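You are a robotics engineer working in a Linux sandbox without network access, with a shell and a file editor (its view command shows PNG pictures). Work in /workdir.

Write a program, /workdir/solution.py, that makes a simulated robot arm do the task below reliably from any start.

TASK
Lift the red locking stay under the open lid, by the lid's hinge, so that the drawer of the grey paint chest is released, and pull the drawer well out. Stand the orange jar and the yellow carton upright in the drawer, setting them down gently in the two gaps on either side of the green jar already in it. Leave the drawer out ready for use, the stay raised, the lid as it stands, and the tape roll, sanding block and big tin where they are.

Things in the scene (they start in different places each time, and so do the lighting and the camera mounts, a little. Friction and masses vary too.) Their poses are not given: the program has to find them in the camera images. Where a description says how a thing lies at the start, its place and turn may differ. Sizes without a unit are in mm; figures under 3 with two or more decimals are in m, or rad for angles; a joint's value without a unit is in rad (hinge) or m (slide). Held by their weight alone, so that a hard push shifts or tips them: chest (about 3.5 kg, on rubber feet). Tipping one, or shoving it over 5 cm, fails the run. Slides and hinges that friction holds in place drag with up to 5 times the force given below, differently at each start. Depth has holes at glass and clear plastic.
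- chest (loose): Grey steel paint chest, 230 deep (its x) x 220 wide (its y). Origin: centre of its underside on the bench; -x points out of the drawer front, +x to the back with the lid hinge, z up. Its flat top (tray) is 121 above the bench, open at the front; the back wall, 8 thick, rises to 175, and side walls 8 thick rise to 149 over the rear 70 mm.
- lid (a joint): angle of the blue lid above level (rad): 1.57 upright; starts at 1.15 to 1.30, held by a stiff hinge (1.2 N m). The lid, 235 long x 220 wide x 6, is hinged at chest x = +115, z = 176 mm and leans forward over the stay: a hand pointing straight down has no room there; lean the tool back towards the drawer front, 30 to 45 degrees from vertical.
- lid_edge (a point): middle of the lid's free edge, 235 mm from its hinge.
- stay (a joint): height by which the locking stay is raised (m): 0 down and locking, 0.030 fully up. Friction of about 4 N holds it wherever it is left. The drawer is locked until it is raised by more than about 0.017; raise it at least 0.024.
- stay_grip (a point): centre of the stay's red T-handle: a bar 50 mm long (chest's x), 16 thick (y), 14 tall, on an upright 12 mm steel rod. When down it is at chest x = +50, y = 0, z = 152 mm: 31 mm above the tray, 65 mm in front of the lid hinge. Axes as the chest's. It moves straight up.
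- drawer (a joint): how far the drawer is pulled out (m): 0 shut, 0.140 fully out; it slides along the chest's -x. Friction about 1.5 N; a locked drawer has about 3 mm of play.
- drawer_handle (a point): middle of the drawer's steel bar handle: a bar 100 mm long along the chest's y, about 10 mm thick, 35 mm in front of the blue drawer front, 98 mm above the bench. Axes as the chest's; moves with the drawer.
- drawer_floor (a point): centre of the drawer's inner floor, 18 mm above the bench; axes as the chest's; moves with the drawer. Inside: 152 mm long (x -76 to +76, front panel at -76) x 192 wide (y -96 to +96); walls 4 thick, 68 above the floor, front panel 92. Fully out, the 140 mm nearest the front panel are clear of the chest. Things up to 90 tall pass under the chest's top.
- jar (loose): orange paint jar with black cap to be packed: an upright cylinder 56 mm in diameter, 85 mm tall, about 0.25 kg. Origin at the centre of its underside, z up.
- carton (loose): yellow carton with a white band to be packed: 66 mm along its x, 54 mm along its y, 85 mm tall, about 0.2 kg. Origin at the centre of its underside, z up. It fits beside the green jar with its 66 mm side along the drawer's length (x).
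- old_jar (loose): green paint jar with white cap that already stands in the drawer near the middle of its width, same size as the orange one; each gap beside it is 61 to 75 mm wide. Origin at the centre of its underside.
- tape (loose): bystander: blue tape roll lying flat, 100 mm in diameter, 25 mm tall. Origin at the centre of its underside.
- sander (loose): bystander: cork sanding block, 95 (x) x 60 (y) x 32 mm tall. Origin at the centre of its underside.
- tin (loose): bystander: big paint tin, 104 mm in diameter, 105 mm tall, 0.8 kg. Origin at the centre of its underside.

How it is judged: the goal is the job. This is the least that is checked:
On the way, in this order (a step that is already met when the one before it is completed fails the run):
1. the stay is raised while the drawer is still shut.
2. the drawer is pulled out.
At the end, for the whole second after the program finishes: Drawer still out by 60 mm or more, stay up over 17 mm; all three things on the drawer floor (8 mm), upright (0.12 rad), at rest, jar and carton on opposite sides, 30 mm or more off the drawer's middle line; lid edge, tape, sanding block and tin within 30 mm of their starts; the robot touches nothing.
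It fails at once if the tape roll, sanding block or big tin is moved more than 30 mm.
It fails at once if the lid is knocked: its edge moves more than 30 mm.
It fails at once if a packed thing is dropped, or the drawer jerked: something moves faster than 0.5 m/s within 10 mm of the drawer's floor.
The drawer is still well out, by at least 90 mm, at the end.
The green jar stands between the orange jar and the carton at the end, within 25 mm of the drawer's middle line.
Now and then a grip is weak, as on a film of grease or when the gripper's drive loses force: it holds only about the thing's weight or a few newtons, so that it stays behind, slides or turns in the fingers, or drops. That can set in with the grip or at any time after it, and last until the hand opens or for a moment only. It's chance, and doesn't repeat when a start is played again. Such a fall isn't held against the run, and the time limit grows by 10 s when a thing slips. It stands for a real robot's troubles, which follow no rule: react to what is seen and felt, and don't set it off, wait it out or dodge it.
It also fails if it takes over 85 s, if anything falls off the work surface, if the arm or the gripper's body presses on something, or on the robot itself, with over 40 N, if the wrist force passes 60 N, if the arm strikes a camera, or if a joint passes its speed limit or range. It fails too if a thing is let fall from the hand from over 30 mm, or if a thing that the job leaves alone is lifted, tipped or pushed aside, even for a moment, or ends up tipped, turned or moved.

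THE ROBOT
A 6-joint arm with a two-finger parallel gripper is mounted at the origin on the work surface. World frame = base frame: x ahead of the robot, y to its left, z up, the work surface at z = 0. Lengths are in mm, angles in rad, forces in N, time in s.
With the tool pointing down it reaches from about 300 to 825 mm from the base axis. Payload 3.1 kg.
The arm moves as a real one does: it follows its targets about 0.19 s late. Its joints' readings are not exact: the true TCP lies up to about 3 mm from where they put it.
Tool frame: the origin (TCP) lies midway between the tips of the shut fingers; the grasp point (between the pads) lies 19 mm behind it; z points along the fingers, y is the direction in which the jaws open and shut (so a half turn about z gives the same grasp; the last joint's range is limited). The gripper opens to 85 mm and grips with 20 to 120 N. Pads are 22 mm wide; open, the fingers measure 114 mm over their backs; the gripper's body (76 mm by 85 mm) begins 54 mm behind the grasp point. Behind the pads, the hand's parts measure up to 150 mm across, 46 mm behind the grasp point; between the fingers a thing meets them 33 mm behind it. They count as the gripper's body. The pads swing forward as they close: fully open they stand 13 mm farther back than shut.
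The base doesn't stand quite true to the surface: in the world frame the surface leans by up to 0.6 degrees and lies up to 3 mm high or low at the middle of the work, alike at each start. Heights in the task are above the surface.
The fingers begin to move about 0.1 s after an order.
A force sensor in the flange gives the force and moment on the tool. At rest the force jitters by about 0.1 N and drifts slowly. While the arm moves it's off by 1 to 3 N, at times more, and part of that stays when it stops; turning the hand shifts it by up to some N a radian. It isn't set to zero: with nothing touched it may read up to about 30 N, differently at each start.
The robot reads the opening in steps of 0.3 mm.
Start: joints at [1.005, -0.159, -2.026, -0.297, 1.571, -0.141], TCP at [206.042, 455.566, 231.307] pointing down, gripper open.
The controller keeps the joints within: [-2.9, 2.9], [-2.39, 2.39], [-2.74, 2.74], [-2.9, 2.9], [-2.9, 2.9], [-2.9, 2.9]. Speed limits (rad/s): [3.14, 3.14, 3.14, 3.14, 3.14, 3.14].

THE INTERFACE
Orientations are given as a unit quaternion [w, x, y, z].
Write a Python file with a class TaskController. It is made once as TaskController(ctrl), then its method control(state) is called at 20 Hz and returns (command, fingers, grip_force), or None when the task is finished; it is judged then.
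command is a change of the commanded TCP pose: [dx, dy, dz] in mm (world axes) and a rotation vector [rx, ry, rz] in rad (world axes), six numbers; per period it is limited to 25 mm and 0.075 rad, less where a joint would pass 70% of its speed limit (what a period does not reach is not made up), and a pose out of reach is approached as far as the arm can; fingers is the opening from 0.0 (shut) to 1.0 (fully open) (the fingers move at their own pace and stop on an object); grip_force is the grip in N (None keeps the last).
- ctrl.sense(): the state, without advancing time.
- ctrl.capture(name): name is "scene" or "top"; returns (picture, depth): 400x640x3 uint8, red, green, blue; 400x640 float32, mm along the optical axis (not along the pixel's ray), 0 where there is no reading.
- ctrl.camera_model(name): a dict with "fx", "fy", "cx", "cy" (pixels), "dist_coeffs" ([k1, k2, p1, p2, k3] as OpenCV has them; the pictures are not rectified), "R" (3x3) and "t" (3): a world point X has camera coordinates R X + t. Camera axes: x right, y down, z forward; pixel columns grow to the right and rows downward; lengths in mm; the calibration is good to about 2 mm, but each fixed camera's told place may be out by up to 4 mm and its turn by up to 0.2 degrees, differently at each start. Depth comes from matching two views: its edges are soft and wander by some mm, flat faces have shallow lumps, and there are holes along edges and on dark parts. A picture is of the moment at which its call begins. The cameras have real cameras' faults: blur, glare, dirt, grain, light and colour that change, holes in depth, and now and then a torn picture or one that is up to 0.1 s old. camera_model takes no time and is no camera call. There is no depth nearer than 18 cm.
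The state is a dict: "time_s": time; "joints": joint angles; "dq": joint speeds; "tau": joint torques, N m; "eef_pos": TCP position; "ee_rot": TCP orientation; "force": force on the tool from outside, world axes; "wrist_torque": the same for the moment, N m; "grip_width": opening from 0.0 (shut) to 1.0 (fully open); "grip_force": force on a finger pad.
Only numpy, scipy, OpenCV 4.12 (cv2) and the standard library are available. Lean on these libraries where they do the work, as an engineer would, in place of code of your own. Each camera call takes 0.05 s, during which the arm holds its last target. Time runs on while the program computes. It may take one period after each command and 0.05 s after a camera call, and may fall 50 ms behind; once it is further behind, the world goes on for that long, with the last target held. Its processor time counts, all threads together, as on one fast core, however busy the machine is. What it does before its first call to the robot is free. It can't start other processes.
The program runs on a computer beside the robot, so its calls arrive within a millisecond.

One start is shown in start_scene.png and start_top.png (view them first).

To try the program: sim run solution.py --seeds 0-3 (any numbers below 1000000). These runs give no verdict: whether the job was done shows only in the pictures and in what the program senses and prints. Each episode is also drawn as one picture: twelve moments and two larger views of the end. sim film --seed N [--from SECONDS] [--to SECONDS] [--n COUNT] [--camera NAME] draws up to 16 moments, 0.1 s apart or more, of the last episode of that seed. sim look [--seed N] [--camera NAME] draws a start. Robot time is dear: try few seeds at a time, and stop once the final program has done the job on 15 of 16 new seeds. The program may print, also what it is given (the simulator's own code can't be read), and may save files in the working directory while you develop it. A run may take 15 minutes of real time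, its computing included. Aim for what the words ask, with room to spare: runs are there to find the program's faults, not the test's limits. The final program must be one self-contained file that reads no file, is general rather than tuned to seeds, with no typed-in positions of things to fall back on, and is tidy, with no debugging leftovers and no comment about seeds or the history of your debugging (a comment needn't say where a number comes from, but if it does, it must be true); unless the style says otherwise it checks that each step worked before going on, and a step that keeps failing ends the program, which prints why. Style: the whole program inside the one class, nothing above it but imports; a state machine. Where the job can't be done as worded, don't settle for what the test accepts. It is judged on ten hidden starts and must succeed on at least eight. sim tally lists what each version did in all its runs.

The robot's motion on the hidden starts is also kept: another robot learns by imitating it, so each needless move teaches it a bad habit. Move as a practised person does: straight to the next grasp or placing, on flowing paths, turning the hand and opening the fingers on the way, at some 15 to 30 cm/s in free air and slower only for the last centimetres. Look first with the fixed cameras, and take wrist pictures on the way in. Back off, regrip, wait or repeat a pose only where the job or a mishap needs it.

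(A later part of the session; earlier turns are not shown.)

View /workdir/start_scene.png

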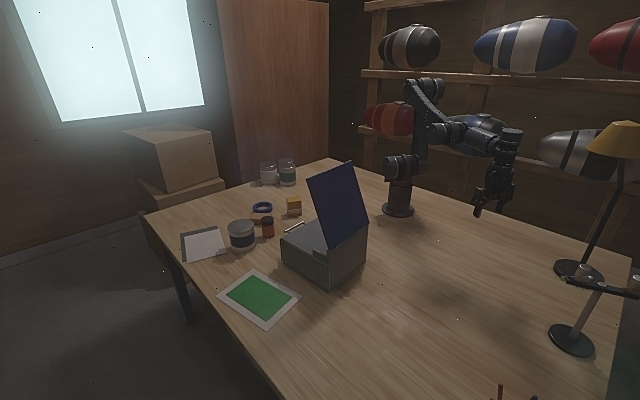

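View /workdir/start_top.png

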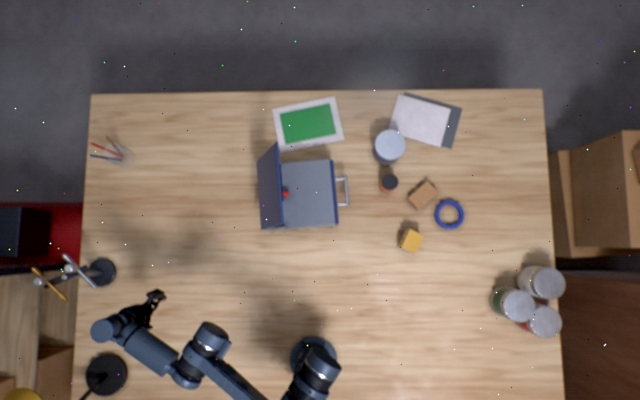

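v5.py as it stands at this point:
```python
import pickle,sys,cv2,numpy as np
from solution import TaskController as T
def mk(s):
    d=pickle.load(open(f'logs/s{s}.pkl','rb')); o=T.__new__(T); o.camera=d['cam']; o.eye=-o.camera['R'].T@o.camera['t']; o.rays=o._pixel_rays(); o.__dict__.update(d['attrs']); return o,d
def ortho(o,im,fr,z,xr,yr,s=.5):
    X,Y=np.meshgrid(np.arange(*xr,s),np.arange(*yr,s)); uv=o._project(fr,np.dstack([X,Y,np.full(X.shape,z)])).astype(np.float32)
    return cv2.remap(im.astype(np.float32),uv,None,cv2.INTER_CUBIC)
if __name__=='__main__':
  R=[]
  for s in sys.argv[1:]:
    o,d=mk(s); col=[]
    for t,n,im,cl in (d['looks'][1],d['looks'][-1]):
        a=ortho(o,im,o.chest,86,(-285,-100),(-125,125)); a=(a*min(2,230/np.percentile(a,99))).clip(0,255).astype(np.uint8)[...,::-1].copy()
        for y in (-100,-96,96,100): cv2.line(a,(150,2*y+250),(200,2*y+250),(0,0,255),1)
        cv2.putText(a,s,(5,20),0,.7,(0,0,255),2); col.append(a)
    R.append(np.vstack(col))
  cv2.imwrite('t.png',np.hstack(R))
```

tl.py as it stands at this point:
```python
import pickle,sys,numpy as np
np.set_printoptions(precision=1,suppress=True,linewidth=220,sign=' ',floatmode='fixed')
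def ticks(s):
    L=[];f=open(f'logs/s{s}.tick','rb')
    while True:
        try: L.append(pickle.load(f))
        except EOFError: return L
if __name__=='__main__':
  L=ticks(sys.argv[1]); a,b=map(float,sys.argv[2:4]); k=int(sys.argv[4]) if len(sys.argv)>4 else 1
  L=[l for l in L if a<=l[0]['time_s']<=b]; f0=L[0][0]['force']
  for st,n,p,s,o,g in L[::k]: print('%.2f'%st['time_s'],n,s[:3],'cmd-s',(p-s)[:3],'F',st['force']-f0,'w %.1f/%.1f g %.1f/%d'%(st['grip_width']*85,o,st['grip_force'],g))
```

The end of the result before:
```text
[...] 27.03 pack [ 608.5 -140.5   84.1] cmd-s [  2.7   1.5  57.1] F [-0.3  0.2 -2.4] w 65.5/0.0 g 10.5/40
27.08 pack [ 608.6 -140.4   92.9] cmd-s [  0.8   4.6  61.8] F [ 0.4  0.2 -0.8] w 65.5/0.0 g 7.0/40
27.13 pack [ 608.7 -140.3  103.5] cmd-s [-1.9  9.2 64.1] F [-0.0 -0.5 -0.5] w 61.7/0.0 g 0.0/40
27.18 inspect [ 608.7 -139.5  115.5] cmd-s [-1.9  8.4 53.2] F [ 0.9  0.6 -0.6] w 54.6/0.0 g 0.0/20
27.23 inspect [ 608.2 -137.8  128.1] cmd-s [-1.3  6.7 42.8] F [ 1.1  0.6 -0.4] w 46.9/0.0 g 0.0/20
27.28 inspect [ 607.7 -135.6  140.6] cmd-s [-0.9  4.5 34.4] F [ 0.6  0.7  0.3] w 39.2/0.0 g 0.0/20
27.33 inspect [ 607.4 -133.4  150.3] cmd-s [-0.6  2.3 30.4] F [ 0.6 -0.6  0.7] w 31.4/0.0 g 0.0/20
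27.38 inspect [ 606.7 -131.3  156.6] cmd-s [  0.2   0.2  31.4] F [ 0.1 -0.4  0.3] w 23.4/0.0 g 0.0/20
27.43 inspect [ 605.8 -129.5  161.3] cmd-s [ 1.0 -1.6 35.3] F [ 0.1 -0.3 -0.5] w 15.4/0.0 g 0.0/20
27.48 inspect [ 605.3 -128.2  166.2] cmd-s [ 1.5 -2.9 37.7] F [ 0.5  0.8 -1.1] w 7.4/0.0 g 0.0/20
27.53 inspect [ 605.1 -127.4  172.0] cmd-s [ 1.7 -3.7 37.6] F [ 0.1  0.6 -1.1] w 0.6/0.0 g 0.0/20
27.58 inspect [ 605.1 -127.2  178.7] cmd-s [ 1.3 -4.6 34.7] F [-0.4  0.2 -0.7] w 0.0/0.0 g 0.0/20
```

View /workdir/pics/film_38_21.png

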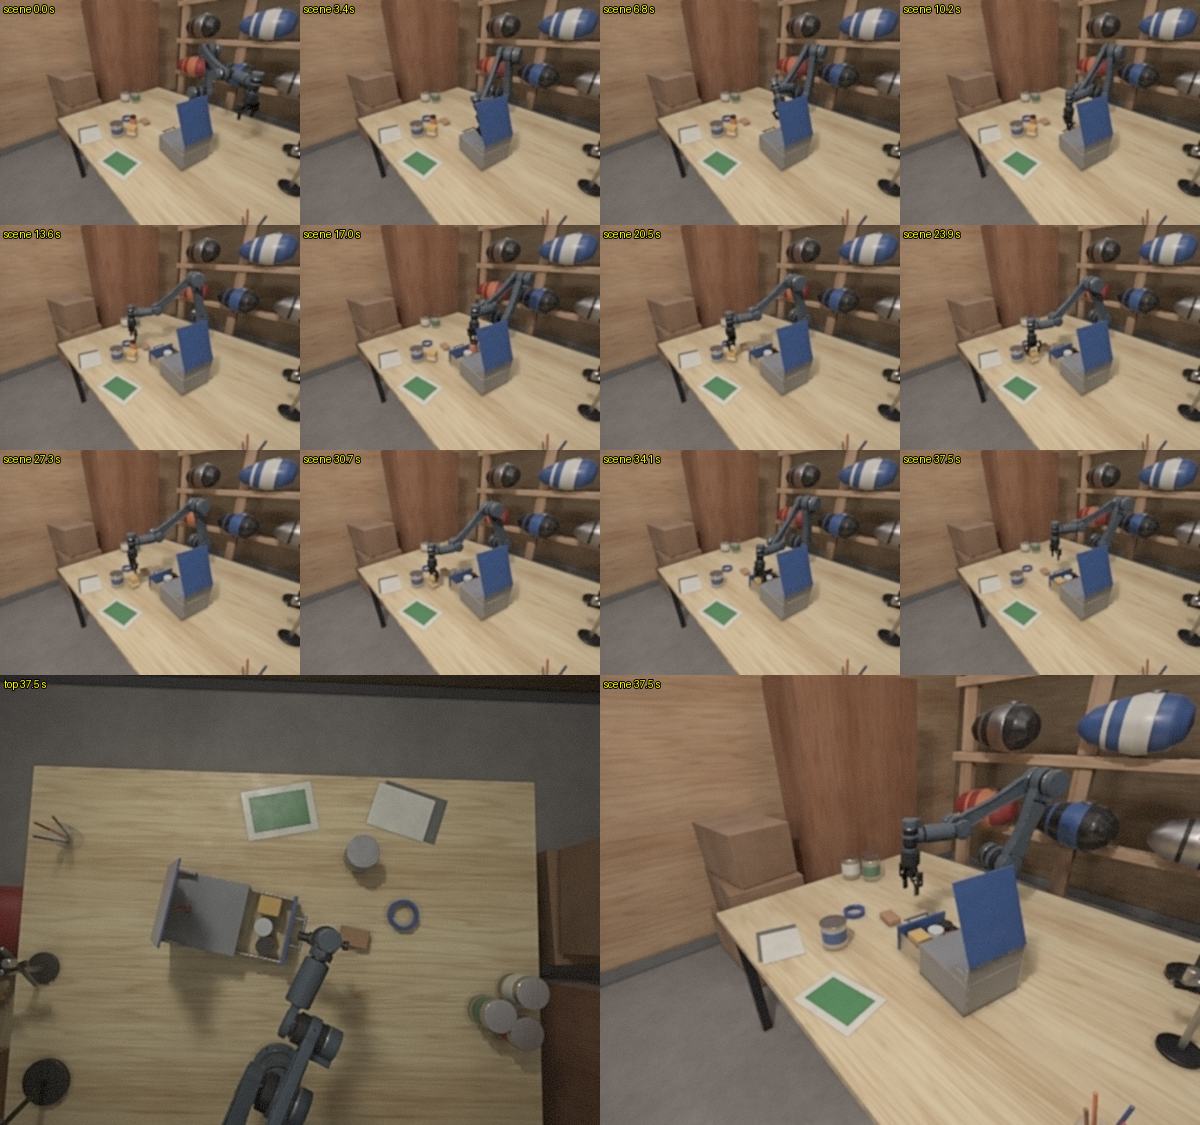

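```bash
cd /workdir; cat > v7.py <<'E'
from v5 import *
from tl import ticks
R=[]
for s in sys.argv[1:]:
    o,d=mk(s); col=[]
    for t,n,im,cl in (d['looks'][0],[l for l in d['looks'] if l[1]=='pick'][0],d['looks'][-1]):
        a=ortho(o,im,o.chest,110,(-280,80),(-125,125),.75); a=(a*min(2,230/np.percentile(a,99))).clip(0,255).astype(np.uint8)[...,::-1].copy()
        P=lambda x,y:(int((x+280)/.75),int((y+125)/.75))
        for y in (-110,110): cv2.line(a,P(-100,y),P(-70,y),(0,0,255),1); cv2.line(a,P(0,y),P(30,y),(0,0,255),1)
        cv2.putText(a,s,(5,20),0,.7,(0,0,255),2); col.append(a)
    cv2.circle(a,P(*o.gaps['jar']),37,(0,255,0),1); x,y=o.gaps['carton']; cv2.rectangle(a,P(x-33,y-27),P(x+33,y+27),(255,0,0),1)
    R.append(np.vstack(col))
    L=ticks(s); k=int(np.argmin([l[0]['joints'][2] for l in L])); print(s,'q3 min at',L[k][0]['time_s'],L[k][1],L[k][3].round(2))
    ax=o._turn(o.chest[2]); last=None
    for l in L:
        if l[1]=='pack':
            z=l[3][2]
            for zz in (190,180,174,165,157,130,100):
                if last is not None and last>zz>=z: print('   z%d'%zz,((l[3]-l[2])[:2]@ax).round(1),end='\n' if zz==100 else '')
            last=z
        else: last=None
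cv2.imwrite('t.png',np.hstack(R))
E
python3 v7.py 0 10 21 16; python3 tl.py 10 3.9 6.6;  python3 tl.py 21 9.4 11.6 2
```

View /workdir/t.png

```text
0 q3 min at 1.7333 raise_stay [ 332.2  228.6  280.9    1.3    0.2]
   z190 [ 2.1 -0.8]   z180 [ 2.4 -1.0]   z174 [ 2.1 -1.0]   z165 [ 1.7 -0.6]   z157 [ 1.6 -0.5]   z130 [ 1.2 -0.1]   z100 [ 1.1  0.4]
   z190 [ 0.9 -0.9]   z180 [ 2.1 -0.0]   z174 [ 2.4  0.1]   z165 [ 2.6  0.2]   z157 [ 2.7  0.2]   z130 [ 2.8  0.0]   z100 [ 2.4  0.1]
10 q3 min at 1.775 raise_stay [ 298.5  197.1  280.6    1.3    0.2]
   z190 [ 2.2  0.5]   z180 [ 3.5  0.2]   z174 [ 3.4  0.1]   z165 [ 2.9 -0.0]   z157 [ 2.5 -0.1]   z130 [ 2.0 -0.2]   z100 [ 0.4  0.2]
   z190 [ 4.2 -1.5]   z180 [ 5.6 -0.5]   z174 [ 5.8 -0.4]   z165 [ 6.1 -0.3]   z157 [ 6.1 -0.3]   z130 [ 6.1 -0.5]   z100 [ 5.8 -0.5]
21 q3 min at 18.2333 pack [390.3  50.6  88.7  -0.2   0.0]
   z190 [ 2.8  0.7]   z180 [ 3.6  1.3]   z174 [ 4.4  1.7]   z165 [ 4.6  1.8]   z157 [ 4.8  1.8]   z130 [ 4.8  1.7]   z100 [ 4.8  2.0]
   z190 [-4.7 -2.4]   z180 [-3.3 -1.0]   z174 [-3.0 -0.8]   z165 [-2.8 -0.6]   z157 [-2.7 -0.6]   z130 [-2.6 -0.8]   z100 [-2.3 -0.7]
16 q3 min at 23.6833 inspect [459.9 -21.5  89.3  -0.1   0.0]
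   z190 [-0.6  0.3]   z180 [ 1.1  0.2]   z174 [ 1.5  0.1]   z165 [ 1.7 -0.0]   z157 [ 1.6 -0.2]   z130 [ 1.3 -0.2]   z100 [ 1.2  0.2]
   z190 [ 3.2  0.7]   z180 [ 4.7  0.6]   z174 [ 5.0  0.6]   z165 [ 5.2  0.5]   z157 [ 5.4  0.5]   z130 [ 5.4  0.4]   z100 [ 5.5  0.6]
3.92 raise_stay [ 562.7  132.7  155.6] cmd-s [-0.3  2.1 -0.9] F [ 0.0  0.0  0.0] w 45.1/31.5 g 0.0/20
3.98 raise_stay [ 562.6  133.3  155.3] cmd-s [-0.2  1.5 -0.6] F [ 0.5  0.1 -0.1] w 45.1/29.0 g 0.0/20
4.03 raise_stay [ 562.5  133.7  155.1] cmd-s [-0.2  1.0 -0.4] F [ 0.1 -0.2 -0.2] w 45.1/26.5 g 0.0/20
4.08 raise_stay [ 562.5  134.1  155.0] cmd-s [-0.1  0.7 -0.3] F [ 0.3  0.0 -0.5] w 39.2/24.0 g 0.0/20
4.12 raise_stay [ 562.4  134.3  154.9] cmd-s [-0.1  0.5 -0.2] F [ 0.4 -0.0 -0.6] w 31.7/21.5 g 0.0/20
4.17 raise_stay [ 562.4  134.5  154.8] cmd-s [-0.0  0.3 -0.1] F [ 0.4  0.1 -0.3] w 26.7/19.0 g 0.0/20
4.22 raise_stay [ 562.8  134.2  155.0] cmd-s [-0.2  0.5 -0.3] F [13.9  1.3 -4.0] w 24.3/16.5 g 6.8/20
4.28 raise_stay [ 563.0  134.1  155.1] cmd-s [ 0.1  0.6 -0.4] F [13.0 -1.0 -0.8] w 21.7/14.0 g 7.4/20
4.33 raise_stay [ 563.1  133.9  155.2] cmd-s [ 0.3  0.7 -0.5] F [14.9 -1.0 -1.1] w 19.3/11.5 g 8.4/20
4.38 raise_stay [ 563.2  133.8  155.2] cmd-s [ 0.6  0.7 -0.6] F [14.7 -1.9 -0.4] w 16.9/9.0 g 8.4/20
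4.42 raise_stay [ 563.4  133.7  155.3] cmd-s [ 0.8  0.8 -0.7] F [15.1 -3.1 -2.3] w 15.4/6.5 g 23.9/20
4.47 raise_stay [ 563.5  133.7  155.3] cmd-s [ 1.0  0.7 -0.6] F [13.1 -3.9 -0.2] w 15.4/4.0 g 24.1/20
4.53 raise_stay [ 563.5  133.8  155.3] cmd-s [ 1.3  0.6 -0.6] F [11.3 -4.7  3.3] w 15.4/1.5 g 24.5/20
4.58 raise_stay [ 563.6  133.8  155.3] cmd-s [ 1.4  0.6 -0.6] F [ 8.6 -5.6  5.7] w 15.4/0.0 g 24.8/20
4.62 raise_stay [ 563.8  133.8  155.3] cmd-s [ 1.3  0.5 -0.6] F [ 4.5 -6.4  7.5] w 15.4/0.0 g 25.0/20
4.67 raise_stay [ 563.8  133.8  155.2] cmd-s [ 1.2  0.5  0.6] F [ 1.6 -6.7  8.1] w 15.4/0.0 g 25.1/60
4.72 raise_stay [ 564.0  133.8  155.2] cmd-s [ 1.1  0.6  2.7] F [-2.8 -8.1 10.7] w 14.8/0.0 g 62.6/60
4.78 raise_stay [ 564.0  133.8  155.2] cmd-s [ 1.0  0.6  5.4] F [-4.1 -7.9 10.6] w 14.8/0.0 g 62.6/60
4.83 raise_stay [ 564.0  133.8  155.2] cmd-s [ 0.9  0.6  8.0] F [-5.4 -8.0 10.2] w 14.8/0.0 g 62.5/60
4.88 raise_stay [ 564.0  133.8  155.2] cmd-s [  0.8   0.6  10.7] F [-5.0 -8.1 10.8] w 14.8/0.0 g 62.6/60
4.92 raise_stay [ 563.9  133.7  155.2] cmd-s [  1.0   0.6  13.4] F [ 2.0 -5.9  4.0] w 14.8/0.0 g 61.6/60
4.97 raise_stay [ 563.5  133.6  155.3] cmd-s [  1.7   0.7  15.9] F [13.9 -2.4 -7.0] w 14.8/0.0 g 60.1/60
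5.03 raise_stay [ 562.9  133.7  155.5] cmd-s [  2.7   0.6  18.4] F [ 14.4  -2.1 -11.5] w 14.8/0.0 g 59.7/60
5.08 raise_stay [ 562.1  133.8  156.4] cmd-s [  3.8   0.4  20.3] F [ 12.9  -2.0 -12.3] w 14.8/0.0 g 59.9/60
5.12 raise_stay [ 562.1  133.8  158.4] cmd-s [  4.1   0.3  21.0] F [ 11.5  -1.9 -12.0] w 14.8/0.0 g 59.9/60
5.17 raise_stay [ 562.1  133.8  160.6] cmd-s [  4.3   0.3  20.8] F [ 10.2  -2.0 -11.8] w 14.8/0.0 g 59.9/60
5.22 raise_stay [ 562.2  133.8  162.8] cmd-s [  4.5   0.2  19.9] F [  9.1  -2.4 -11.7] w 14.8/0.0 g 60.0/60
5.28 raise_stay [ 562.2  133.9  165.1] cmd-s [  4.6   0.2  18.6] F [  7.9  -2.3 -12.0] w 14.8/0.0 g 60.0/60
5.33 raise_stay [ 562.3  133.9  167.1] cmd-s [  4.7   0.2  17.5] F [  6.7  -2.2 -11.7] w 14.8/0.0 g 60.0/60
5.38 raise_stay [ 562.3  133.9  168.8] cmd-s [  4.8   0.1  16.8] F [  5.2  -2.1 -11.7] w 14.8/0.0 g 60.1/60
5.42 raise_stay [ 562.4  133.9  170.2] cmd-s [  4.8   0.1  16.4] F [  4.4  -2.3 -11.8] w 14.8/0.0 g 60.1/60
5.47 raise_stay [ 562.4  133.9  171.3] cmd-s [  4.9   0.1  16.2] F [  3.8  -2.2 -11.6] w 14.8/0.0 g 60.1/60
5.53 raise_stay [ 562.5  133.9  172.7] cmd-s [  4.8   0.1  15.8] F [  0.6  -2.1 -11.8] w 14.8/0.0 g 60.1/60
5.58 raise_stay [ 562.7  133.9  174.6] cmd-s [  4.5   0.1  15.0] F [ -4.8  -2.5 -11.5] w 14.8/0.0 g 60.3/60
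5.62 raise_stay [ 562.8  133.9  176.4] cmd-s [  4.2   0.1  14.2] F [ -9.3  -3.2 -11.5] w 14.8/0.0 g 60.4/60
5.67 raise_stay [ 562.8  133.9  177.9] cmd-s [  3.9   0.1  13.6] F [-10.6  -3.3 -11.4] w 14.8/0.0 g 60.4/60
5.72 raise_stay [ 562.8  133.9  179.0] cmd-s [  3.7   0.2  13.5] F [ -9.6  -3.4 -11.6] w 14.8/0.0 g 60.4/60
5.78 raise_stay [ 562.8  133.9  180.1] cmd-s [  3.5   0.2  13.3] F [ -9.4  -3.1 -11.4] w 14.8/0.0 g 60.4/60
5.83 raise_stay [ 562.8  133.9  181.3] cmd-s [  3.4   0.2  13.2] F [ -8.9  -3.4 -11.8] w 14.8/0.0 g 60.4/60
5.88 raise_stay [ 562.7  134.0  182.4] cmd-s [  3.3   0.2  13.0] F [ -7.7  -2.8 -11.8] w 14.8/0.0 g 60.4/60
5.92 raise_stay [ 562.7  134.0  183.6] cmd-s [  3.2   0.3  12.8] F [ -6.7  -2.6 -11.6] w 14.8/0.0 g 60.3/60
5.97 raise_stay [ 562.7  134.0  184.8] cmd-s [  3.1   0.3  12.6] F [ -6.0  -2.6 -11.8] w 14.8/0.0 g 60.3/60
6.03 raise_stay [ 562.5  133.9  185.5] cmd-s [ 0.0  0.0  0.0] F [ -0.5  -2.0 -17.6] w 14.8/0.0 g 59.6/60
6.08 raise_stay [ 562.3  133.8  185.6] cmd-s [ 0.2  0.1 -0.1] F [  6.3   0.9 -24.6] w 14.8/0.0 g 58.8/60
6.12 raise_stay [ 562.1  133.9  185.6] cmd-s [ 0.3  0.1 -0.1] F [  4.6   0.5 -24.0] w 14.8/40.0 g 59.0/60
6.17 raise_stay [ 562.2  133.9  185.6] cmd-s [ 0.3  0.1 -0.1] F [  1.6   0.1 -26.6] w 14.8/40.0 g 58.8/60
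6.22 raise_stay [ 562.3  133.9  185.7] cmd-s [ 0.2  0.0 -0.2] F [ -2.0  -0.3 -27.5] w 14.8/40.0 g 58.7/60
6.28 raise_stay [ 564.9  135.1  191.1] cmd-s [-2.4 -1.1 -5.6] F [-2.9  0.2 -2.5] w 20.8/40.0 g 2.5/60
6.33 raise_stay [ 566.7  135.9  195.0] cmd-s [-4.2 -1.9 -9.5] F [ 1.3 -0.1  2.2] w 28.2/40.0 g 0.0/60
6.38 raise_stay [ 565.8  136.3  193.3] cmd-s [-3.3 -2.3 -7.8] F [ 0.5  0.7 -2.1] w 35.6/40.0 g 0.0/60
6.42 pick [ 565.6  136.3  193.4] cmd-s [-3.2 -3.0 -7.0] F [ 0.2  0.1  0.4] w 39.7/40.0 g 0.0/60
6.47 pick [ 565.1  136.3  192.6] cmd-s [-2.9 -4.5 -4.4] F [ 0.1  0.0  0.2] w 40.0/40.0 g 0.0/60
6.53 pick [ 564.4  136.3  191.6] cmd-s [-2.6 -7.1 -0.0] F [ 0.1  0.1 -0.3] w 40.0/40.0 g 0.0/60
6.58 pick [ 564.1  136.2  191.1] cmd-s [ -2.9 -10.5   5.2] F [ 0.1  0.3 -0.2] w 40.0/40.0 g 0.0/60
9.43 pull_drawer [ 462.0   74.0  106.7] cmd-s [-0.3  3.2  0.0] F [ 0.0  0.0  0.0] w 10.1/1.0 g 21.6/20
9.53 pull_drawer [ 462.0   73.9  106.7] cmd-s [-0.4  2.5  0.0] F [ 1.0  3.3  0.4] w 10.1/0.0 g 21.5/20
9.63 pull_drawer [ 462.0   73.8  106.7] cmd-s [-0.5  1.9  0.1] F [ 2.0  6.4  0.7] w 10.1/0.0 g 21.5/20
9.73 pull_drawer [ 461.9   73.7  106.6] cmd-s [-0.5  1.6  0.1] F [ 2.8  9.7  1.7] w 10.1/0.0 g 21.5/20
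9.83 pull_drawer [ 461.9   73.7  106.6] cmd-s [-0.6  1.4  0.1] F [  2.2  10.6   2.0] w 10.1/0.0 g 21.5/20
9.93 pull_drawer [ 461.9   73.6  106.6] cmd-s [-2.0 -1.8  1.3] F [  2.5  11.7   2.6] w 10.1/0.0 g 21.6/20
10.03 pull_drawer [ 461.8   73.5  106.7] cmd-s [ -4.2 -11.8   2.0] F [10.1 15.2 -3.9] w 10.1/0.0 g 21.0/20
10.13 pull_drawer [ 461.1   73.5  107.1] cmd-s [ -5.8 -26.4   1.6] F [ 29.8  17.8 -22.5] w 10.1/0.0 g 19.4/20
10.23 pull_drawer [ 458.6   69.1  107.1] cmd-s [ -5.6 -36.7   1.4] F [ 27.9  24.2 -23.9] w 10.1/0.0 g 19.5/20
10.33 pull_drawer [ 456.4   56.7  107.1] cmd-s [ -6.0 -39.0   1.4] F [ 22.5  21.2 -19.7] w 10.1/0.0 g 19.8/20
10.43 pull_drawer [ 454.0   43.1  107.0] cmd-s [ -6.3 -40.0   1.5] F [ 16.7  21.9 -15.1] w 10.1/0.0 g 20.2/20
10.53 pull_drawer [ 451.5   29.0  107.0] cmd-s [ -6.6 -40.5   1.7] F [ 15.6  22.0 -14.6] w 10.1/0.0 g 20.3/20
10.63 pull_drawer [ 449.0   14.5  106.9] cmd-s [ -7.1 -40.6   2.0] F [ 10.7  22.8 -10.6] w 10.1/0.0 g 20.6/20
10.73 pull_drawer [446.3  -0.1 107.0] cmd-s [ -7.5 -40.6   2.3] F [ 10.1  22.9 -10.5] w 10.1/0.0 g 20.6/20
10.83 pull_drawer [443.5 -14.8 107.1] cmd-s [ -7.4 -38.9   2.4] F [ 11.6  22.1 -13.2] w 10.1/0.0 g 20.4/20
10.93 pull_drawer [440.7 -29.3 107.2] cmd-s [ -6.0 -30.7   2.3] F [ 14.2  22.1 -15.5] w 10.1/0.0 g 20.2/20
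11.03 pull_drawer [438.3 -41.7 107.3] cmd-s [ -4.1 -20.5   2.2] F [ 16.8  20.0 -18.0] w 10.1/0.0 g 20.0/20
11.13 pull_drawer [436.6 -50.1 107.5] cmd-s [ -2.7 -14.0   2.0] F [ 22.3  19.0 -22.5] w 10.1/0.0 g 19.6/20
11.23 pull_drawer [435.4 -55.7 107.7] cmd-s [ -1.6 -10.5   1.4] F [ 24.8  18.8 -26.8] w 9.8/0.0 g 19.4/20
11.33 pull_drawer [434.8 -58.9 107.6] cmd-s [-1.2 -9.3  1.1] F [ 24.6  19.4 -25.3] w 9.8/0.0 g 19.5/20
11.43 pull_drawer [434.4 -61.2 107.6] cmd-s [-1.0 -8.9  0.9] F [ 23.0  19.5 -23.6] w 9.8/0.0 g 19.6/20
11.53 pull_drawer [434.1 -63.3 107.5] cmd-s [ 0.2  1.0  0.0] F [ 22.0  20.0 -22.7] w 9.8/0.0 g 19.7/20
```

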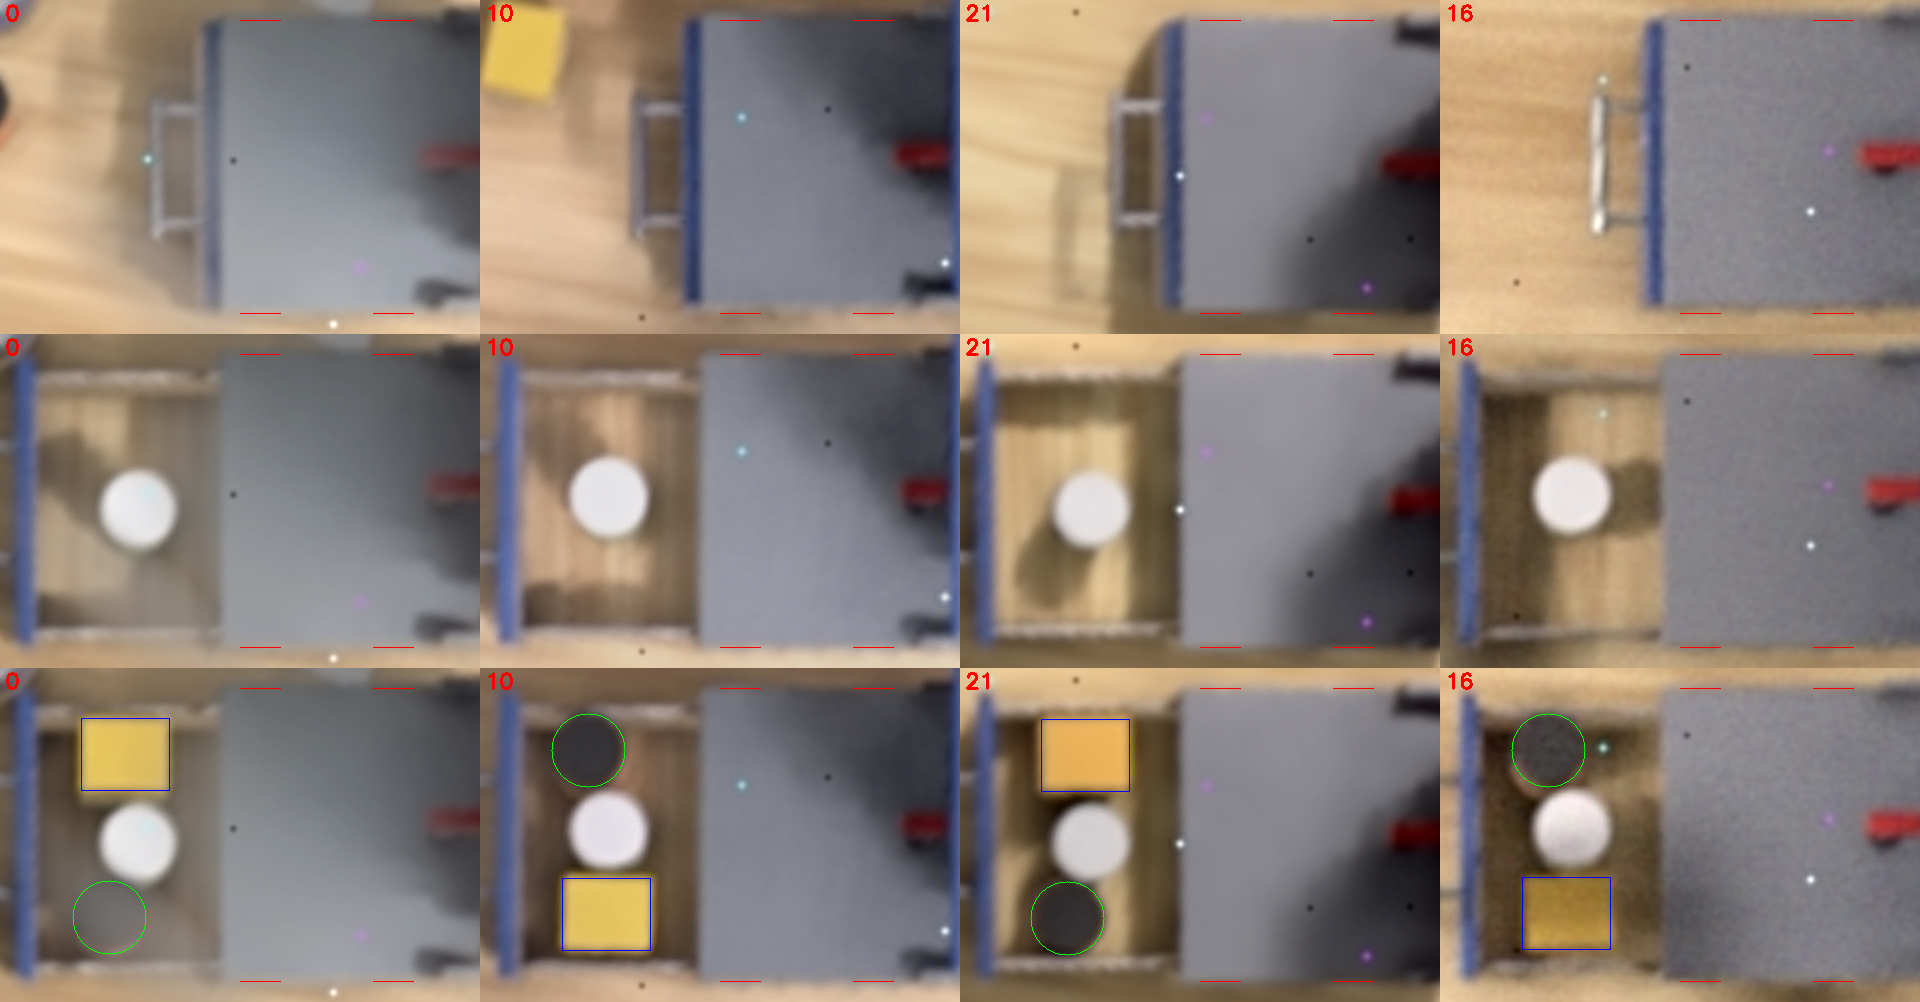

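```bash
cd /workdir; python3 tl.py 10 28.6 31.3 2; echo; python3 tl.py 21 15.8 18.6 2; echo; python3 tl.py 21 8.2 9.5 2; python3 - <<'E'
from tl import *
for s in (0,10,21,16):
    L=ticks(s)
    for a,b in zip(L,L[1:]):
        if a[1]=='pick' and a[4]>0 and b[4]==0: print(s,'close at',b[0]['time_s'],(b[3]-b[2])[:3])
E
```

```text
28.62 pack [ 538.2 -260.8  206.2] cmd-s [-24.3  57.0   9.9] F [ 0.0  0.0  0.0] w 65.3/0.0 g 48.6/40
28.73 pack [ 528.5 -236.4  212.2] cmd-s [-25.1  58.2   3.9] F [-1.0  0.1  0.4] w 65.3/0.0 g 48.6/40
28.82 pack [ 518.1 -211.1  214.5] cmd-s [-25.2  58.5   1.6] F [-0.7  0.0  0.4] w 65.3/0.0 g 48.6/40
28.93 pack [ 507.7 -185.5  215.5] cmd-s [-25.0  58.0   0.7] F [-0.9 -0.0  0.4] w 65.3/0.0 g 48.6/40
29.02 pack [ 497.2 -159.8  216.0] cmd-s [-22.6  52.0  -0.8] F [ 0.3  0.5 -0.9] w 65.3/0.0 g 48.6/40
29.12 pack [ 487.5 -135.4  216.2] cmd-s [-18.0  40.1  -7.7] F [-0.3  0.6 -0.9] w 65.3/0.0 g 48.6/40
29.23 pack [ 479.7 -112.7  214.6] cmd-s [-13.0  24.2 -18.8] F [-1.4  0.4  0.6] w 65.3/0.0 g 48.5/40
29.32 pack [473.3 -95.6 207.4] cmd-s [ -7.2   8.5 -25.9] F [-1.9  0.2 -0.1] w 65.3/0.0 g 48.6/40
29.43 pack [469.6 -86.8 197.1] cmd-s [ -3.5  -0.3 -25.6] F [-0.1  1.1 -0.6] w 65.3/0.0 g 48.6/40
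29.52 pack [468.3 -83.1 187.4] cmd-s [ -2.2  -4.0 -25.8] F [-0.9  0.2  0.3] w 65.3/0.0 g 48.6/40
29.62 pack [467.5 -81.7 176.6] cmd-s [ -1.4  -5.4 -24.9] F [-0.6 -0.0 -0.0] w 65.3/0.0 g 48.6/40
29.73 pack [467.4 -81.2 166.5] cmd-s [ -1.2  -5.9 -24.7] F [-0.8  0.0 -0.3] w 65.3/0.0 g 48.6/40
29.82 pack [467.3 -81.1 156.5] cmd-s [ -1.2  -6.0 -24.6] F [-1.1  0.3  0.6] w 65.3/0.0 g 48.6/40
29.93 pack [467.4 -81.1 146.6] cmd-s [ -1.3  -6.0 -24.6] F [-1.0  0.3  0.4] w 65.3/0.0 g 48.6/40
30.02 pack [467.4 -81.1 136.7] cmd-s [ -1.3  -6.0 -24.6] F [-1.1  0.0  1.3] w 65.3/0.0 g 48.6/40
30.12 pack [467.5 -81.1 126.8] cmd-s [ -1.4  -6.0 -24.6] F [-0.5  0.2  0.4] w 65.3/0.0 g 48.6/40
30.23 pack [467.6 -81.1 116.9] cmd-s [ -1.5  -6.0 -22.0] F [-0.2  0.0 -0.3] w 65.3/0.0 g 48.6/40
30.32 pack [467.5 -81.1 107.2] cmd-s [ -1.4  -6.0 -14.6] F [-0.3  0.2 -0.1] w 65.3/0.0 g 48.6/40
30.43 pack [467.5 -81.1 100.0] cmd-s [-1.3 -6.0 -9.2] F [-1.4  0.4 -0.2] w 65.3/0.0 g 48.6/40
30.52 pack [467.4 -81.8  95.7] cmd-s [-1.3 -5.3 -6.6] F [-0.6  0.6 -0.2] w 65.3/0.0 g 48.6/40
30.62 pack [467.1 -83.1  92.6] cmd-s [-1.0 -4.0 -5.3] F [-0.8  0.6 -0.2] w 65.3/0.0 g 48.6/40
30.73 pack [466.8 -84.5  90.2] cmd-s [-0.7 -2.6 -4.7] F [-1.4  0.3  0.6] w 65.3/0.0 g 48.6/40
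30.82 pack [466.9 -85.6  88.6] cmd-s [ 0.0  0.0  0.0] F [-1.8  1.0  4.0] w 65.3/0.0 g 49.0/40
30.93 pack [467.7 -86.3  88.5] cmd-s [-0.9  0.7  0.1] F [-1.8  2.1  9.9] w 65.3/74.0 g 49.7/40
31.02 pack [467.7 -86.3  88.5] cmd-s [-0.9  0.8  0.1] F [-1.0  1.6  9.4] w 65.3/74.0 g 49.6/40
31.12 inspect [467.3 -86.5  88.0] cmd-s [-0.4  0.9  1.7] F [-0.2  1.0  4.0] w 73.9/74.0 g 0.0/20
31.23 inspect [466.3 -86.2  87.0] cmd-s [ 0.6  0.6  9.4] F [-0.5  0.5  2.8] w 73.9/74.0 g 0.0/20

15.83 pack [ 460.4 -142.7  214.5] cmd-s [-22.5  59.1   1.5] F [ 0.0  0.0  0.0] w 54.6/0.0 g 43.5/40
15.93 pack [ 450.9 -116.6  214.9] cmd-s [-22.5  59.1   1.0] F [-1.1  0.3 -1.2] w 54.6/0.0 g 43.5/40
16.03 pack [441.5 -90.5 215.0] cmd-s [-22.5  59.1   0.8] F [-0.8 -0.4 -0.9] w 54.6/0.0 g 43.5/40
16.13 pack [432.1 -64.4 215.1] cmd-s [-22.5  59.1   0.6] F [-0.3 -0.6 -0.7] w 54.6/0.0 g 43.5/40
16.23 pack [422.7 -38.4 215.1] cmd-s [-21.6  56.4   0.5] F [-0.3  0.5 -1.5] w 54.6/0.0 g 43.5/40
16.33 pack [413.4 -12.7 215.1] cmd-s [-18.3  47.4  -3.0] F [-0.3  0.2 -1.9] w 54.6/0.0 g 43.5/40
16.43 pack [ 405.2   11.2  214.7] cmd-s [-13.6  33.2 -11.9] F [-0.9 -0.3 -1.1] w 54.6/0.0 g 43.5/40
16.53 pack [ 397.9   33.4  210.8] cmd-s [ -7.9  15.3 -23.2] F [ 0.5  7.0  0.1] w 54.6/0.0 g 43.5/40
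16.63 pack [ 392.6   44.5  201.6] cmd-s [ -2.7   4.4 -25.5] F [-0.9  0.9 -1.0] w 54.6/0.0 g 43.5/40
16.73 pack [ 390.6   50.3  191.4] cmd-s [ -0.6  -1.4 -25.3] F [-1.6  0.5 -0.3] w 54.6/0.0 g 43.5/40
16.83 pack [ 389.4   52.7  180.0] cmd-s [  0.6  -3.8 -23.8] F [-1.1  0.7 -0.6] w 54.6/0.0 g 43.5/40
16.93 pack [ 389.1   53.5  169.6] cmd-s [  0.9  -4.7 -23.3] F [-1.0 -0.1 -0.6] w 54.6/0.0 g 43.5/40
17.03 pack [ 389.0   53.8  159.5] cmd-s [  0.9  -4.9 -23.1] F [-0.5  0.5 -0.4] w 54.6/0.0 g 43.5/40
17.13 pack [ 389.0   53.9  149.6] cmd-s [  0.9  -5.0 -23.1] F [-0.7  0.3 -0.3] w 54.6/0.0 g 43.5/40
17.23 pack [ 389.1   53.9  139.7] cmd-s [  0.9  -5.1 -23.1] F [-0.7  0.5  0.0] w 54.6/0.0 g 43.5/40
17.33 pack [ 389.1   53.9  129.8] cmd-s [  0.8  -5.1 -23.1] F [-1.0 -0.5 -1.1] w 54.6/0.0 g 43.5/40
17.43 pack [ 389.2   53.9  119.9] cmd-s [  0.8  -5.1 -22.7] F [-1.0  0.2 -1.1] w 54.6/0.0 g 43.5/40
17.53 pack [ 389.2   53.9  110.0] cmd-s [  0.7  -5.1 -17.0] F [-0.8 -0.1 -0.5] w 54.6/0.0 g 43.5/40
17.63 pack [ 388.9   53.9  101.2] cmd-s [  1.0  -5.1 -10.0] F [-0.9  0.4 -1.0] w 54.6/0.0 g 43.5/40
17.73 pack [ 389.0   53.8   95.9] cmd-s [ 0.9 -5.0 -6.5] F [-0.5  0.5 -0.9] w 54.6/0.0 g 43.5/40
17.83 pack [ 389.4   53.1   92.9] cmd-s [ 0.5 -4.3 -5.3] F [-1.3  0.2 -0.8] w 54.6/0.0 g 43.5/40
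17.93 pack [ 389.6   52.2   90.5] cmd-s [ 0.4 -3.4 -4.7] F [-1.1 -0.1 -1.1] w 54.6/0.0 g 43.5/40
18.03 pack [ 390.6   51.3   89.4] cmd-s [-0.9  0.4  0.1] F [-2.5  1.4  7.7] w 54.6/0.0 g 44.3/40
18.13 pack [ 390.9   51.1   89.4] cmd-s [-1.2  0.6  0.1] F [-1.7  1.7  7.2] w 54.6/64.0 g 44.4/40
18.23 pack [ 390.3   50.6   88.7] cmd-s [-0.6  1.1  0.8] F [-1.4  0.0  1.5] w 60.5/64.0 g 0.0/40
18.33 pick [ 389.6   50.6   88.0] cmd-s [ 0.1  1.1  4.9] F [-1.3 -0.2  1.5] w 64.1/64.0 g 0.0/40
18.43 pick [ 389.1   50.6   88.6] cmd-s [  0.6   1.1  14.7] F [-0.9 -0.2  1.9] w 64.1/64.0 g 0.0/40
18.53 pick [ 386.9   51.0   90.6] cmd-s [  2.8   0.7  30.0] F [-0.5 -0.3  1.0] w 64.1/64.0 g 0.0/40

8.23 pull_drawer [ 462.3   85.5  162.9] cmd-s [ -0.3  -6.7 -33.1] F [ 0.0  0.0  0.0] w 26.1/26.0 g 0.0/20
8.33 pull_drawer [ 463.0   81.7  149.3] cmd-s [ -1.0  -2.9 -26.3] F [-0.7 -0.2 -0.5] w 26.1/26.0 g 0.0/20
8.43 pull_drawer [ 462.7   79.7  136.9] cmd-s [ -0.6  -0.9 -20.3] F [-0.8  0.0 -0.2] w 26.1/26.0 g 0.0/20
8.53 pull_drawer [ 462.7   79.2  128.1] cmd-s [ -0.6  -0.4 -18.0] F [-1.0  0.3  0.9] w 26.1/26.0 g 0.0/20
8.63 pull_drawer [ 462.6   79.1  120.4] cmd-s [ -0.6  -0.3 -13.7] F [-1.0  0.0 -0.2] w 26.1/26.0 g 0.0/20
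8.73 pull_drawer [ 462.3   79.0  113.5] cmd-s [-0.2 -0.3 -6.8] F [-1.4  0.2 -0.6] w 26.1/26.0 g 0.0/20
8.83 pull_drawer [ 462.1   79.0  109.4] cmd-s [-0.0 -0.3 -2.6] F [-0.9 -0.3 -0.0] w 26.1/23.5 g 0.0/20
9.08 pull_drawer [ 462.2   78.9  107.1] cmd-s [-0.1 -0.1 -0.4] F [-0.8  0.3  0.0] w 26.1/18.5 g 0.0/20
9.18 pull_drawer [ 462.1   78.7  107.0] cmd-s [-0.1  0.1 -0.2] F [-1.3  0.2  1.0] w 21.1/13.5 g 0.4/20
9.28 pull_drawer [ 462.1   76.6  106.9] cmd-s [-0.2  1.9 -0.2] F [-9.8 -8.6  7.3] w 16.3/8.5 g 4.9/20
9.38 pull_drawer [ 462.0   74.4  106.8] cmd-s [-0.2  3.3 -0.0] F [-17.4 -15.1  14.3] w 11.3/3.5 g 8.8/20
9.48 pull_drawer [ 462.0   73.9  106.7] cmd-s [-0.3  2.8  0.0] F [-19.3 -13.9  17.7] w 10.1/0.0 g 21.5/20
0 close at 9.1833 [-0.3 -1.9  1.5]
0 close at 18.7333 [-0.8 -1.7  1.6]
0 close at 25.0833 [-0.7 -2.2  1.5]
10 close at 10.425 [ 0.0 -1.1  2.2]
10 close at 20.925 [-1.1 -1.7  1.5]
10 close at 27.275 [-0.8 -2.1  1.6]
21 close at 14.1833 [-0.9 -2.3  1.4]
21 close at 21.0833 [-0.4 -2.1  1.3]
21 close at 26.2833 [ 0.5 -0.2  2.6]
21 close at 30.75 [ 0.6  2.0  1.2]
16 close at 13.7333 [-0.8 -1.7  1.5]
16 close at 20.2333 [-0.8 -2.1  0.9]
```

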